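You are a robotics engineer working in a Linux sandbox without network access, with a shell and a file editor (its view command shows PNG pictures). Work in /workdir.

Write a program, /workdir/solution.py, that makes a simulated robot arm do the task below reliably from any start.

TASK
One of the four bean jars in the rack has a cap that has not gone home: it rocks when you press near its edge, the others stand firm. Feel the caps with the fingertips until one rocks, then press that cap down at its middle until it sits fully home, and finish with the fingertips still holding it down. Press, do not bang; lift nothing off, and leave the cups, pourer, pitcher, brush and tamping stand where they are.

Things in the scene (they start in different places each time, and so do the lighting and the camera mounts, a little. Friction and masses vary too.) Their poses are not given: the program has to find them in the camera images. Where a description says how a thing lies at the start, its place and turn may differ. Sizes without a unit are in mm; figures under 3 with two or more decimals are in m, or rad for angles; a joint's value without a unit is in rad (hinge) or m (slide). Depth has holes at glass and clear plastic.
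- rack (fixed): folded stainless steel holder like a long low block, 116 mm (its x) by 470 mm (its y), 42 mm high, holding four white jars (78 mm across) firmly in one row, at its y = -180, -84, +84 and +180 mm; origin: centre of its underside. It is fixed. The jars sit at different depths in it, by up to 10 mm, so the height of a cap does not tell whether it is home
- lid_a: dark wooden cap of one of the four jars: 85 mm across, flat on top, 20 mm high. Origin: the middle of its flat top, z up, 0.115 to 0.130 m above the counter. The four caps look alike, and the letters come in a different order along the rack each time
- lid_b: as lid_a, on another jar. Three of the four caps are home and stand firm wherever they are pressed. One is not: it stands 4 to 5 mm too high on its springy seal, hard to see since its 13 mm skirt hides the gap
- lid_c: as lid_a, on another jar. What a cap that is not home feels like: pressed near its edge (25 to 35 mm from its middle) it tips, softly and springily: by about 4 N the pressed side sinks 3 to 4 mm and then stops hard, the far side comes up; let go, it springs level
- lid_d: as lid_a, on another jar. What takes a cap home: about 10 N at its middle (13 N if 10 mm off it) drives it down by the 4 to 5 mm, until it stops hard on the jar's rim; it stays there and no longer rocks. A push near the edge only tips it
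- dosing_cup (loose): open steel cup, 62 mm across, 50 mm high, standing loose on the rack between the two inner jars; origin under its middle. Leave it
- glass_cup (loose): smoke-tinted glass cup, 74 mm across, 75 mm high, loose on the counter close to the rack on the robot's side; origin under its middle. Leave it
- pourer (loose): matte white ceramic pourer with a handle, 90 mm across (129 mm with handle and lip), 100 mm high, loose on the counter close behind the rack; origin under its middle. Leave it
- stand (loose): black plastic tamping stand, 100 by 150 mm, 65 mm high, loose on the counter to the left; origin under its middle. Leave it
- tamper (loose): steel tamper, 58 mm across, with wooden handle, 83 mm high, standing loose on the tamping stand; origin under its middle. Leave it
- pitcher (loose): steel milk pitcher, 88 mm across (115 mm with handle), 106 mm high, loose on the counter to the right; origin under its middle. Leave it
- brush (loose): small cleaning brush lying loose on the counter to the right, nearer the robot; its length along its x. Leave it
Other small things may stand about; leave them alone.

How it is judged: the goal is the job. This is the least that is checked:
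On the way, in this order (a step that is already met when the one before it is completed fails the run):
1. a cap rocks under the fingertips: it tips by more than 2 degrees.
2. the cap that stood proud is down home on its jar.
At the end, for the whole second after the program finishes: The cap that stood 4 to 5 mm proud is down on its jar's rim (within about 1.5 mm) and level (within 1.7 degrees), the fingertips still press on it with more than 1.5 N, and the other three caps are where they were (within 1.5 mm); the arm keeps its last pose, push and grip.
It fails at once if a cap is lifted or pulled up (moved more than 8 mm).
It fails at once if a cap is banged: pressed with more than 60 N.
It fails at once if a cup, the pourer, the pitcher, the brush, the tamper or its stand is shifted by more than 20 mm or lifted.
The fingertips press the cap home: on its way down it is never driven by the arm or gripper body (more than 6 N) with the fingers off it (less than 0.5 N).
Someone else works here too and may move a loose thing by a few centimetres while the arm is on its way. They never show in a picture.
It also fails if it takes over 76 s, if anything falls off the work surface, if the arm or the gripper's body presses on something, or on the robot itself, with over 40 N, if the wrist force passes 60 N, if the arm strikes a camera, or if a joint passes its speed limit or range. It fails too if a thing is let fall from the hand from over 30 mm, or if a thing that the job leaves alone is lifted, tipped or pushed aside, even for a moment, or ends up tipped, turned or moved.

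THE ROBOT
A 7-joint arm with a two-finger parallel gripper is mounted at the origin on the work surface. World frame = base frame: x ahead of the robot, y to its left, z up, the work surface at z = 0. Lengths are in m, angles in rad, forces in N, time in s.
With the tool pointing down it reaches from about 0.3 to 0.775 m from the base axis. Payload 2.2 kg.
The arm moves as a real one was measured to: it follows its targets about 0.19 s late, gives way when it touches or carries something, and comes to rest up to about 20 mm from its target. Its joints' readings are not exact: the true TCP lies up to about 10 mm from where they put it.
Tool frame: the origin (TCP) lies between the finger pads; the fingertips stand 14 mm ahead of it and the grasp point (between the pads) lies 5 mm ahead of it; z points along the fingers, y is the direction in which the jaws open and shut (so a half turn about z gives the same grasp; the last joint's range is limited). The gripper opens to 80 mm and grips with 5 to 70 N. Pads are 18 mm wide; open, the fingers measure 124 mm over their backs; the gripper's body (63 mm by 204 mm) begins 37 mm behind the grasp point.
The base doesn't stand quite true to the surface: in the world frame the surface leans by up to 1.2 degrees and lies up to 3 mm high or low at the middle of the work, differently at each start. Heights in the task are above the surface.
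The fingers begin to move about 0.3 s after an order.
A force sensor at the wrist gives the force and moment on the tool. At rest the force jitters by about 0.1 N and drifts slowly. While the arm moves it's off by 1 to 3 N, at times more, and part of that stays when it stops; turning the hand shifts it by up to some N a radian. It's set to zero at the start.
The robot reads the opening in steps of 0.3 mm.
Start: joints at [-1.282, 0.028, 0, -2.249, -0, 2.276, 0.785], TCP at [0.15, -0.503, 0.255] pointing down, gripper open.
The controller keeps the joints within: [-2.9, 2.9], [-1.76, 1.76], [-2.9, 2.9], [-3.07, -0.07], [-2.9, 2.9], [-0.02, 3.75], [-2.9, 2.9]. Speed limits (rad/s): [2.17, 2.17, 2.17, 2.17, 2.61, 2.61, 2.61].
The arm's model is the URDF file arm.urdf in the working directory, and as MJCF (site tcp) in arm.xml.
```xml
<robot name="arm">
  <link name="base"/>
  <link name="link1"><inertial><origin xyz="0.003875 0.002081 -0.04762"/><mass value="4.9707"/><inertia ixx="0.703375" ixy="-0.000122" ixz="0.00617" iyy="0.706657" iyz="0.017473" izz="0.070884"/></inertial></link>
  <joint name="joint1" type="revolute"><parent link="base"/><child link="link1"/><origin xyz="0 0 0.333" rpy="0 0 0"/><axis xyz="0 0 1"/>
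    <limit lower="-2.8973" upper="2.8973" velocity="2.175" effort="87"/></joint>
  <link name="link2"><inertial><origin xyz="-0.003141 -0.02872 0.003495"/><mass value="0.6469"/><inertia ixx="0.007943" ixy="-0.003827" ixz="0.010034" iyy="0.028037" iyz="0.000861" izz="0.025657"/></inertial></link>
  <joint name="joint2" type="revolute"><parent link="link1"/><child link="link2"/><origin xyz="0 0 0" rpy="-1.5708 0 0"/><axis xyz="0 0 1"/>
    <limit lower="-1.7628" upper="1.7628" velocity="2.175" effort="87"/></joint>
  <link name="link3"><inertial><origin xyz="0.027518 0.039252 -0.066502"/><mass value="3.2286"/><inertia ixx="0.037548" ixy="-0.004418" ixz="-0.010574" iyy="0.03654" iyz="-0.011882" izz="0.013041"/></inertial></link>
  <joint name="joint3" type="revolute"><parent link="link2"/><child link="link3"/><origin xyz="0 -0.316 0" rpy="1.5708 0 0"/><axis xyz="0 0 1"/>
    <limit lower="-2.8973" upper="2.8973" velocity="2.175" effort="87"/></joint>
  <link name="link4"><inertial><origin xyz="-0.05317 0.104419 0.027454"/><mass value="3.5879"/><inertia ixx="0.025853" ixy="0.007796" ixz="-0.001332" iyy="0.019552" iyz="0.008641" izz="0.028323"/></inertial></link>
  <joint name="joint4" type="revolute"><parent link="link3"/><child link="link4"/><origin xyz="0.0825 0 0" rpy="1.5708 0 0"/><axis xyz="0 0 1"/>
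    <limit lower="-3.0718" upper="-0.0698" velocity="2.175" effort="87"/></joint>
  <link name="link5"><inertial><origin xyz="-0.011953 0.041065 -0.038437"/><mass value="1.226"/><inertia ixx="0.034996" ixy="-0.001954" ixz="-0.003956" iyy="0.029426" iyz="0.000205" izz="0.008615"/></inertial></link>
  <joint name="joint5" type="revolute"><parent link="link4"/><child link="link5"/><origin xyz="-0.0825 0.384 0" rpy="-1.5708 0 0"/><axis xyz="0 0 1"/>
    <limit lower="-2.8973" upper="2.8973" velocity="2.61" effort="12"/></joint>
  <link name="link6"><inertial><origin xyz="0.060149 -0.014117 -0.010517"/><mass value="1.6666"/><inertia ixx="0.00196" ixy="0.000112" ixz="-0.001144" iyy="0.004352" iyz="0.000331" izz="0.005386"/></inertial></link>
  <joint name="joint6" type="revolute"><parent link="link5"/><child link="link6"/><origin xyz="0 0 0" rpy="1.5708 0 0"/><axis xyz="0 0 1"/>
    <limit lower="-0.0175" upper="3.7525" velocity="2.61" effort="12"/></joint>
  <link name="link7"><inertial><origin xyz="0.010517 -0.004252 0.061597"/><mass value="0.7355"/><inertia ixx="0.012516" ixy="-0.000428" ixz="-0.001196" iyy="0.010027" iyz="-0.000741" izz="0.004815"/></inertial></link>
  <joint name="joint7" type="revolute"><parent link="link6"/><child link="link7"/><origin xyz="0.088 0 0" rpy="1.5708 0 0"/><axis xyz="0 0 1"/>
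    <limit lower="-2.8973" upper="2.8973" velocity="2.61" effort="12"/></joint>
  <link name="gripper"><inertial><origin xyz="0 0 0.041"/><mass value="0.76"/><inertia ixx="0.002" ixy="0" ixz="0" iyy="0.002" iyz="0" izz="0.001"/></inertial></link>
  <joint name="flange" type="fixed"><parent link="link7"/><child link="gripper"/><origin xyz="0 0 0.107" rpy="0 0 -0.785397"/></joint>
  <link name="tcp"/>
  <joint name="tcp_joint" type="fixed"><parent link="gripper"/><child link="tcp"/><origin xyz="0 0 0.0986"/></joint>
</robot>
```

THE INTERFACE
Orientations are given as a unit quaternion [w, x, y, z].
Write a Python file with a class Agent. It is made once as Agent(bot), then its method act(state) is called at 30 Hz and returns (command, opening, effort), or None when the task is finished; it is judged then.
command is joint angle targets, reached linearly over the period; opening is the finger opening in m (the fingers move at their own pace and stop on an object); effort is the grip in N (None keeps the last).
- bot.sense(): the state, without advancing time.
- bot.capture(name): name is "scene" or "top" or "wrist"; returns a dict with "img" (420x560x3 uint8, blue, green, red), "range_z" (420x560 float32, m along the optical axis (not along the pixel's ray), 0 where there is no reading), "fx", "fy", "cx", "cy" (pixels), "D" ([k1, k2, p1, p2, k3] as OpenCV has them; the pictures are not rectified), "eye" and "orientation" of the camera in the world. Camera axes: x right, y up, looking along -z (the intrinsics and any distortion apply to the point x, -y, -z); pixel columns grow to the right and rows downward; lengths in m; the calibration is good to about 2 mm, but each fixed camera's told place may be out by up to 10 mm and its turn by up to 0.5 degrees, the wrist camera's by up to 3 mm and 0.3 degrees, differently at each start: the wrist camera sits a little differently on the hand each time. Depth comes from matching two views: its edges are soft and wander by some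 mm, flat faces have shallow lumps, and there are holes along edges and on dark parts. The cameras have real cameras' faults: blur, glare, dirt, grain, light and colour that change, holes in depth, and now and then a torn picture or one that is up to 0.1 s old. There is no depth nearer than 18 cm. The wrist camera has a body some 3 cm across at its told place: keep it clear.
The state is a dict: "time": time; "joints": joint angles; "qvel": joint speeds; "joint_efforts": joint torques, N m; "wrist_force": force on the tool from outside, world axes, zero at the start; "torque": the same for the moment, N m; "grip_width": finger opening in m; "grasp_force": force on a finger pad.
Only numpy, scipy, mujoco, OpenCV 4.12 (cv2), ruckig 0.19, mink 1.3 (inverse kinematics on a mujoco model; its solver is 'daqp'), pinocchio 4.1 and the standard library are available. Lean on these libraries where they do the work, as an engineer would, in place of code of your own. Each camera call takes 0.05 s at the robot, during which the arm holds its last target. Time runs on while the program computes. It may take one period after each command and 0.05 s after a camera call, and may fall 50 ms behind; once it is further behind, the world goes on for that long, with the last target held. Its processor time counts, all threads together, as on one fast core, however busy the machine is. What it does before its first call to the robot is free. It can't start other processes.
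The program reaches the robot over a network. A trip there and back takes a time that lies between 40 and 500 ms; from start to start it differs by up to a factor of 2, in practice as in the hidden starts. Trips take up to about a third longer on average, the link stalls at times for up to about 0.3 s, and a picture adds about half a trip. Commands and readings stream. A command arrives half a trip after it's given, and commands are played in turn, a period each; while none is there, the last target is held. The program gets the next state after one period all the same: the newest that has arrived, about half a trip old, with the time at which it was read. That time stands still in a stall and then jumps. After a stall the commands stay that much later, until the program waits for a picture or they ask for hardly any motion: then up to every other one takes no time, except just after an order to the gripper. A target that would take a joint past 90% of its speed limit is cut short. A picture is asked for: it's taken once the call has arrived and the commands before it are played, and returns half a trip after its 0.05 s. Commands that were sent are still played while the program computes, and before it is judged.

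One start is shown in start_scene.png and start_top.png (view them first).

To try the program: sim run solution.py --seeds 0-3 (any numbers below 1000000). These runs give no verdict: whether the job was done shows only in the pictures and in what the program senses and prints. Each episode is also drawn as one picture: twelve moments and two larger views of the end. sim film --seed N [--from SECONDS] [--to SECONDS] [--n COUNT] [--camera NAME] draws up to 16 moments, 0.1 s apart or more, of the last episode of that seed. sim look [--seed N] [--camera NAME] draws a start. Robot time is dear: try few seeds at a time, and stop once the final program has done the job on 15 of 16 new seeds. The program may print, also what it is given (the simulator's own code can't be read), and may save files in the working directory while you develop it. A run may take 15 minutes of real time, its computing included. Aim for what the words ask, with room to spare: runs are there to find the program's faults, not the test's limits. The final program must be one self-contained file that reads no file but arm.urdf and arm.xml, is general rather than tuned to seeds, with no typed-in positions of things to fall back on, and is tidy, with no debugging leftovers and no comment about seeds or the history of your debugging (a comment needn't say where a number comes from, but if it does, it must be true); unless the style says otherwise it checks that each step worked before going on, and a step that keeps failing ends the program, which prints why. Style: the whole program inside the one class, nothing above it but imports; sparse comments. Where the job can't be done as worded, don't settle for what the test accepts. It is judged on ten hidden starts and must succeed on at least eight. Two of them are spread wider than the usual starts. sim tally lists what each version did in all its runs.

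View /workdir/start_scene.png

View /workdir/start_top.png

```bash
cd /workdir; ls -la; cat arm.xml; sim --help; nproc
```

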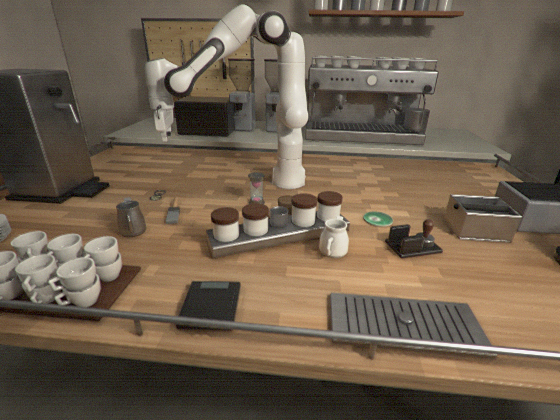

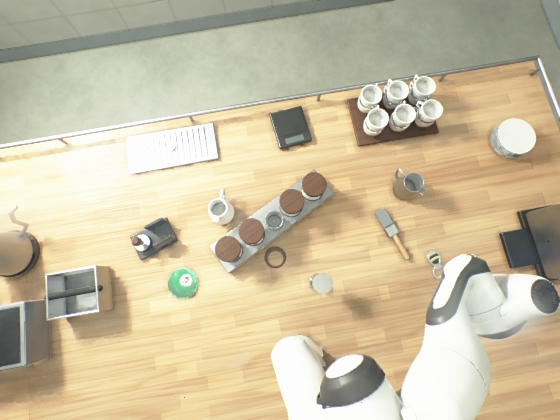

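```text
total 732
drwxr-xr-x  3 agent agent   4096 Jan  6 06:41 .
drwxr-xr-x 23 root  root    4096 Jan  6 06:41 ..
-rw-r--r--  1 agent agent   3571 Jan  1  1970 arm.urdf
-rw-r--r--  1 agent agent   2543 Jan  1  1970 arm.xml
drwxr-xr-x  2 agent agent   4096 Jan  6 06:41 pics
-rw-r--r--  1 agent agent 440775 Jan  1  1970 start_scene.png
-rw-r--r--  1 agent agent 285364 Jan  1  1970 start_top.png
<mujoco model="arm">
  <compiler angle="radian" eulerseq="XYZ"/>
  <worldbody>
    <body name="link1" pos="0 0 0.333" euler="0 0 0">
      <joint name="joint1" axis="0 0 1" range="-2.8973 2.8973" armature="0.0796"/>
      <inertial pos="0.003875 0.002081 -0.04762" mass="4.9707" fullinertia="0.703375 0.706657 0.070884 -0.000122 0.00617 0.017473"/>
      <body name="link2" pos="0 0 0" euler="-1.5708 0 0">
        <joint name="joint2" axis="0 0 1" range="-1.7628 1.7628" armature="0.0638"/>
        <inertial pos="-0.003141 -0.02872 0.003495" mass="0.6469" fullinertia="0.007943 0.028037 0.025657 -0.003827 0.010034 0.000861"/>
        <body name="link3" pos="0 -0.316 0" euler="1.5708 0 0">
          <joint name="joint3" axis="0 0 1" range="-2.8973 2.8973" armature="0.0486"/>
          <inertial pos="0.027518 0.039252 -0.066502" mass="3.2286" fullinertia="0.037548 0.03654 0.013041 -0.004418 -0.010574 -0.011882"/>
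          <body name="link4" pos="0.0825 0 0" euler="1.5708 0 0">
            <joint name="joint4" axis="0 0 1" range="-3.0718 -0.0698" armature="0.003"/>
            <inertial pos="-0.05317 0.104419 0.027454" mass="3.5879" fullinertia="0.025853 0.019552 0.028323 0.007796 -0.001332 0.008641"/>
            <body name="link5" pos="-0.0825 0.384 0" euler="-1.5708 0 0">
              <joint name="joint5" axis="0 0 1" range="-2.8973 2.8973" armature="0.0366"/>
              <inertial pos="-0.011953 0.041065 -0.038437" mass="1.226" fullinertia="0.034996 0.029426 0.008615 -0.001954 -0.003956 0.000205"/>
              <body name="link6" pos="0 0 0" euler="1.5708 0 0">
                <joint name="joint6" axis="0 0 1" range="-0.0175 3.7525" armature="0.018"/>
                <inertial pos="0.060149 -0.014117 -0.010517" mass="1.6666" fullinertia="0.00196 0.004352 0.005386 0.000112 -0.001144 0.000331"/>
                <body name="link7" pos="0.088 0 0" euler="1.5708 0 0">
                  <joint name="joint7" axis="0 0 1" range="-2.8973 2.8973" armature="0.0182"/>
                  <inertial pos="0.010517 -0.004252 0.061597" mass="0.7355" fullinertia="0.012516 0.010027 0.004815 -0.000428 -0.001196 -0.000741"/>
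                  <body name="gripper" pos="0 0 0.107" euler="0 0 -0.785397">
                    <inertial pos="0 0 0.041" mass="0.76" diaginertia="0.002 0.002 0.001"/>
                    <site name="tcp" pos="0 0 0.0986"/>
                  </body>
                </body>
              </body>
            </body>
          </body>
        </body>
      </body>
    </body>
  </worldbody>
</mujoco>usage: sim [-h] {run,look,film,tally} ...

positional arguments:
  {run,look,film,tally}

options:
  -h, --help            show this help message and exit
4
```

```bash
cd /workdir; sim run --help; sim look --help; sim film --help; sim tally --help; ls pics; python -c "import matplotlib; print(matplotlib.__version__)"; python --version
```

```text
usage: sim run [-h] [--seeds SEEDS] [--film] program

positional arguments:
  program

options:
  -h, --help     show this help message and exit
  --seeds SEEDS
  --film
usage: sim look [-h] [--seed SEED] [--camera CAMERA]

options:
  -h, --help       show this help message and exit
  --seed SEED
  --camera CAMERA
usage: sim film [-h] [--seed SEED] [--from START] [--to STOP] [--n N]
                [--camera CAMERA]

options:
  -h, --help       show this help message and exit
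  --seed SEED
  --from START
  --to STOP
  --n N
  --camera CAMERA
usage: sim tally [-h] [program]

positional arguments:
  program

options:
  -h, --help  show this help message and exit
Python 3.13.15
Traceback (most recent call last):
  File "<string>", line 1, in <module>
    import matplotlib; print(matplotlib.__version__)
    ^^^^^^^^^^^^^^^^^
ModuleNotFoundError: No module named 'matplotlib'
```

```bash
cd /workdir; for s in 1 2 3 4 5 6; do sim look --seed $s --camera top; done; sim look --seed 1 --camera wrist; ls pics
```

```text
picture: /workdir/pics/look_1.png
picture: /workdir/pics/look_2.png
picture: /workdir/pics/look_3.png
picture: /workdir/pics/look_4.png
picture: /workdir/pics/look_5.png
picture: /workdir/pics/look_6.png
picture: /workdir/pics/look_7.png
look_1.png
look_2.png
look_3.png
look_4.png
look_5.png
look_6.png
look_7.png
```

```bash
cd /workdir; python -c "
import cv2,numpy as np
im=[cv2.imread(f'pics/look_{i}.png') for i in range(1,8)]
print([i.shape for i in im])
cv2.imwrite('m.png',np.vstack([np.hstack(im[0:3]),np.hstack(im[3:6])]))"
```

View /workdir/m.png

View /workdir/pics/look_7.png

```text
[(420, 560, 3), (420, 560, 3), (420, 560, 3), (420, 560, 3), (420, 560, 3), (420, 560, 3), (420, 560, 3)]
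```

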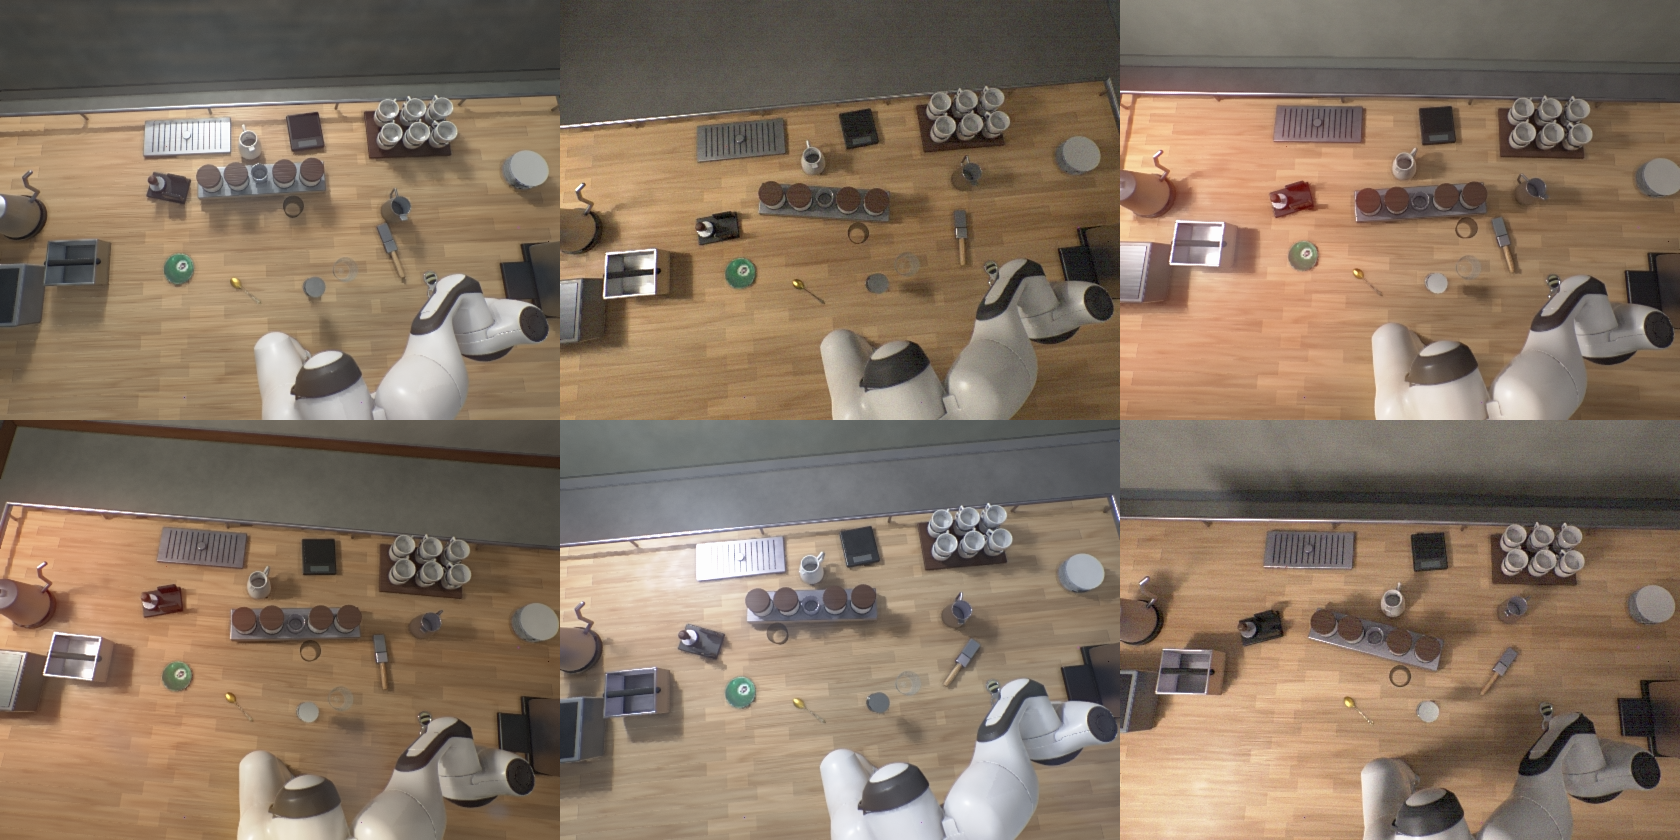

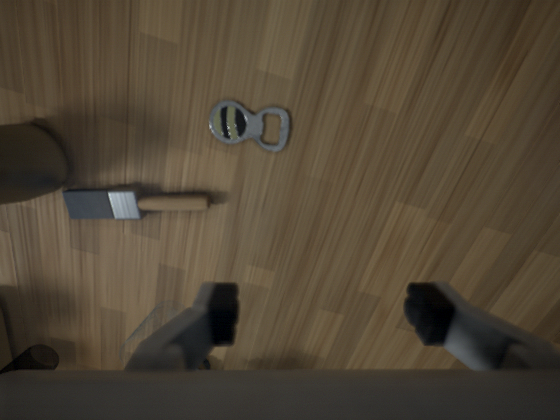

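```bash
cd /workdir; mkdir -p dev data; cat > dev/grab.py <<'E'
import pickle, time, numpy as np
class Agent:
    def __init__(s, bot):
        s.bot=bot
    def act(s, st):
        d={'st':st}
        for n in ['top','scene','wrist','top']:
            t=s.bot.sense()['time']
            d.setdefault(n,[]).append(s.bot.capture(n))
            print(n,t,s.bot.sense()['time'])
        print(st)
        for n in ['top','scene','wrist']:
            print(n,{k:v for k,v in d[n][0].items() if k not in('img','range_z')})
        pickle.dump(d,open('/workdir/data/g_%d.pkl'%(time.time_ns()//1000%10**12),'wb'))
        return None
E
time sim run dev/grab.py --seeds 0-3; ls data
```

```text
seed 0: ran (1.92 s)
  peaks (forces smoothed over 0.04 s; joint_speed as a share of its limit): {'wrist_N': 0.09, 'joint_speed': 0.0}
  printed:
    top 0.0 0.1083
    scene 0.1083 0.2583
    wrist 0.2583 0.4583
    top 0.4583 0.5833
    {'time': 0.0, 'joints': array([-1.28210653e+00,  3.33397962e-02,  1.13036643e-04, -2.24862434e+00,
            5.61590663e-09,  2.27641426e+00,  7.85412846e-01]), 'qvel': array([-0.00083424, -0.00013969, -0.00088219,  0.00010122,  0.00027816,
            0.00159822,  0.000119  ]), 'joint_efforts': array([ -0.08848702, -29.84795274,  -0.04649356,  21.43927021,
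             0.47957947,   2.43455528,   0.06267286]), 'wrist_force': array([0., 0., 0.]), 'torque': array([-0.00236815, -0.00153181, -0.00356208]), 'grasp_force': 0.0, 'grip_width': 0.080384}
    top {'fx': 342.39625, 'fy': 341.89750000000004, 'cx': 277.02375, 'cy': 207.42624999999998, 'D': array([-0.05383,  0.0624 ,  0.00013,  0.00065, -0.02057]), 'eye': array([ 0.25162156, -0.01611985,  1.21967436]), 'orientation': array([-0.69263142, -0.08054717,  0.07308454,  0.71304454])}
    scene {'fx': 320.4075, 'fy': 320.45125, 'cx': 281.24125000000004, 'cy': 205.66750000000002, 'D': array([-0.03299,  0.0374 ,  0.00034, -0.00014, -0.01302]), 'eye': array([1.36415262, 0.08490964, 0.57784175]), 'orientation': array([0.57272771, 0.35079623, 0.37369189, 0.63974943])}
    wrist {'fx': 235.41, 'fy': 252.27999999999997, 'cx': 274.18, 'cy': 207.4, 'D': array([0., 0., 0., 0., 0.]), 'eye': array([ 0.19294156, -0.56688201,  0.32834827]), 'orientation': array([-0.14137396,  0.02514233, -0.1726949 ,  0.97445253])}
seed 1: ran (1.84 s)
  peaks (forces smoothed over 0.04 s; joint_speed as a share of its limit): {'wrist_N': 0.1, 'joint_speed': 0.0}
  printed:
    top 0.0 0.1083
    scene 0.1083 0.25
    wrist 0.25 0.3833
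    top 0.3833 0.5167
    {'time': 0.0, 'joints': array([-1.28209856e+00,  3.33330337e-02,  1.01390927e-04, -2.24863422e+00,
            2.15623652e-06,  2.27643678e+00,  7.85396428e-01]), 'qvel': array([-7.58773284e-04, -1.20381077e-05,  1.20939214e-03,  1.07986508e-03,
            6.27931619e-04,  1.24475449e-03,  5.03343174e-04]), 'joint_efforts': array([  0.47913755, -29.99181901,   0.50445839,  21.3687668 ,
             0.47790003,   2.42329993,   0.06253882]), 'wrist_force': array([0., 0., 0.]), 'torque': array([ 0.00351509, -0.00804237,  0.00237942]), 'grasp_force': 0.0, 'grip_width': 0.080384}
    top {'fx': 342.39625, 'fy': 341.89750000000004, 'cx': 277.02375, 'cy': 207.42624999999998, 'D': array([-0.05383,  0.0624 ,  0.00013,  0.00065, -0.02057]), 'eye': array([0.24923976, 0.01089642, 1.23897788]), 'orientation': array([-0.68889598, -0.07628264,  0.07173631,  0.71725672])}
    scene {'fx': 320.4075, 'fy': 320.45125, 'cx': 281.24125000000004, 'cy': 205.66750000000002, 'D': array([-0.03299,  0.0374 ,  0.00034, -0.00014, -0.01302]), 'eye': array([1.37715112, 0.07166751, 0.51750094]), 'orientation': array([0.5771521 , 0.36567428, 0.38446207, 0.6207791 ])}
    wrist {'fx': 235.41, 'fy': 252.27999999999997, 'cx': 274.18, 'cy': 207.4, 'D': array([0., 0., 0., 0., 0.]), 'eye': array([ 0.19294596, -0.56688058,  0.32835384]), 'orientation': array([-0.14137389,  0.02514137, -0.17268852,  0.9744537 ])}
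seed 2: ran (1.96 s)
  peaks (forces smoothed over 0.04 s; joint_speed as a share of its limit): {'wrist_N': 0.06, 'joint_speed': 0.0}
  printed:
    top 0.0 0.2167
    scene 0.2167 0.3667
    wrist 0.3667 0.5
    top 0.5 0.625
    {'time': 0.0, 'joints': array([-1.28208748e+00,  3.33507430e-02,  1.06812978e-04, -2.24862486e+00,
           -6.71961881e-06,  2.27644290e+00,  7.85402087e-01]), 'qvel': array([ 5.22779390e-04, -1.01717457e-05,  2.72711282e-04, -1.12389758e-03,
            4.21993665e-05, -3.56173055e-04,  2.15664782e-04]), 'joint_efforts': array([ -0.22225196, -29.81313894,  -0.18290721,  21.45507067,
             0.4833596 ,   2.43794007,   0.05491801]), 'wrist_force': array([0., 0., 0.]), 'torque': array([ 0.00088526,  0.00461848, -0.0025154 ]), 'grasp_force': 0.0, 'grip_width': 0.080384}
    top {'fx': 342.39625, 'fy': 341.89750000000004, 'cx': 277.02375, 'cy': 207.42624999999998, 'D': array([-0.05383,  0.0624 ,  0.00013,  0.00065, -0.02057]), 'eye': array([0.23930656, 0.00732019, 1.24341984]), 'orientation': array([-0.66592608, -0.08056668,  0.07971508,  0.73735811])}
    scene {'fx': 320.4075, 'fy': 320.45125, 'cx': 281.24125000000004, 'cy': 205.66750000000002, 'D': array([-0.03299,  0.0374 ,  0.00034, -0.00014, -0.01302]), 'eye': array([1.38000299, 0.09297215, 0.56016047]), 'orientation': array([0.57394253, 0.34195449, 0.3836781 , 0.63753291])}
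    wrist {'fx': 235.41, 'fy': 252.27999999999997, 'cx': 274.18, 'cy': 207.4, 'D': array([0., 0., 0., 0., 0.]), 'eye': array([ 0.19295366, -0.56687903,  0.32834077]), 'orientation': array([-0.14137379,  0.02514249, -0.17269623,  0.97445232])}
seed 3: ran (1.9 s)
  peaks (forces smoothed over 0.04 s; joint_speed as a share of its limit): {'wrist_N': 0.09, 'joint_speed': 0.0}
  printed:
    top 0.0 0.125
    scene 0.125 0.2667
    wrist 0.2667 0.4167
    top 0.4167 0.5667
    {'time': 0.0, 'joints': array([-1.28209542e+00,  3.33187370e-02,  9.85984260e-05, -2.24863464e+00,
            1.34068840e-05,  2.27643117e+00,  7.85404624e-01]), 'qvel': array([ 8.87258388e-05, -6.78865737e-04, -1.33928028e-04, -1.42506888e-03,
           -7.86553616e-05,  3.40670824e-04,  1.60243781e-04]), 'joint_efforts': array([ -0.59635197, -30.0752525 ,  -0.54929222,  21.31280402,
             0.48152803,   2.41927653,   0.06463482]), 'wrist_force': array([0., 0., 0.]), 'torque': array([-0.00233945, -0.00325226, -0.00497326]), 'grasp_force': 0.0, 'grip_width': 0.080384}
    top {'fx': 342.39625, 'fy': 341.89750000000004, 'cx': 277.02375, 'cy': 207.42624999999998, 'D': array([-0.05383,  0.0624 ,  0.00013,  0.00065, -0.02057]), 'eye': array([2.31609529e-01, 8.87757371e-04, 1.23757157e+00]), 'orientation': array([ 0.71096086,  0.07857236, -0.07056888, -0.69525612])}
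    scene {'fx': 320.4075, 'fy': 320.45125, 'cx': 281.24125000000004, 'cy': 205.66750000000002, 'D': array([-0.03299,  0.0374 ,  0.00034, -0.00014, -0.01302]), 'eye': array([1.37127349, 0.08292725, 0.57365423]), 'orientation': array([0.58056506, 0.33848251, 0.37579097, 0.63808695])}
    wrist {'fx': 235.41, 'fy': 252.27999999999997, 'cx': 274.18, 'cy': 207.4, 'D': array([0., 0., 0., 0., 0.]), 'eye': array([ 0.19294492, -0.56687978,  0.32835874]), 'orientation': array([-0.14137435,  0.02514111, -0.17268618,  0.97445405])}
4 run
g_217834593161.pkl
g_217835538506.pkl
g_217835615390.pkl
g_217837234209.pkl

real	0m15.770s
user	0m0.027s
sys	0m0.014s
```

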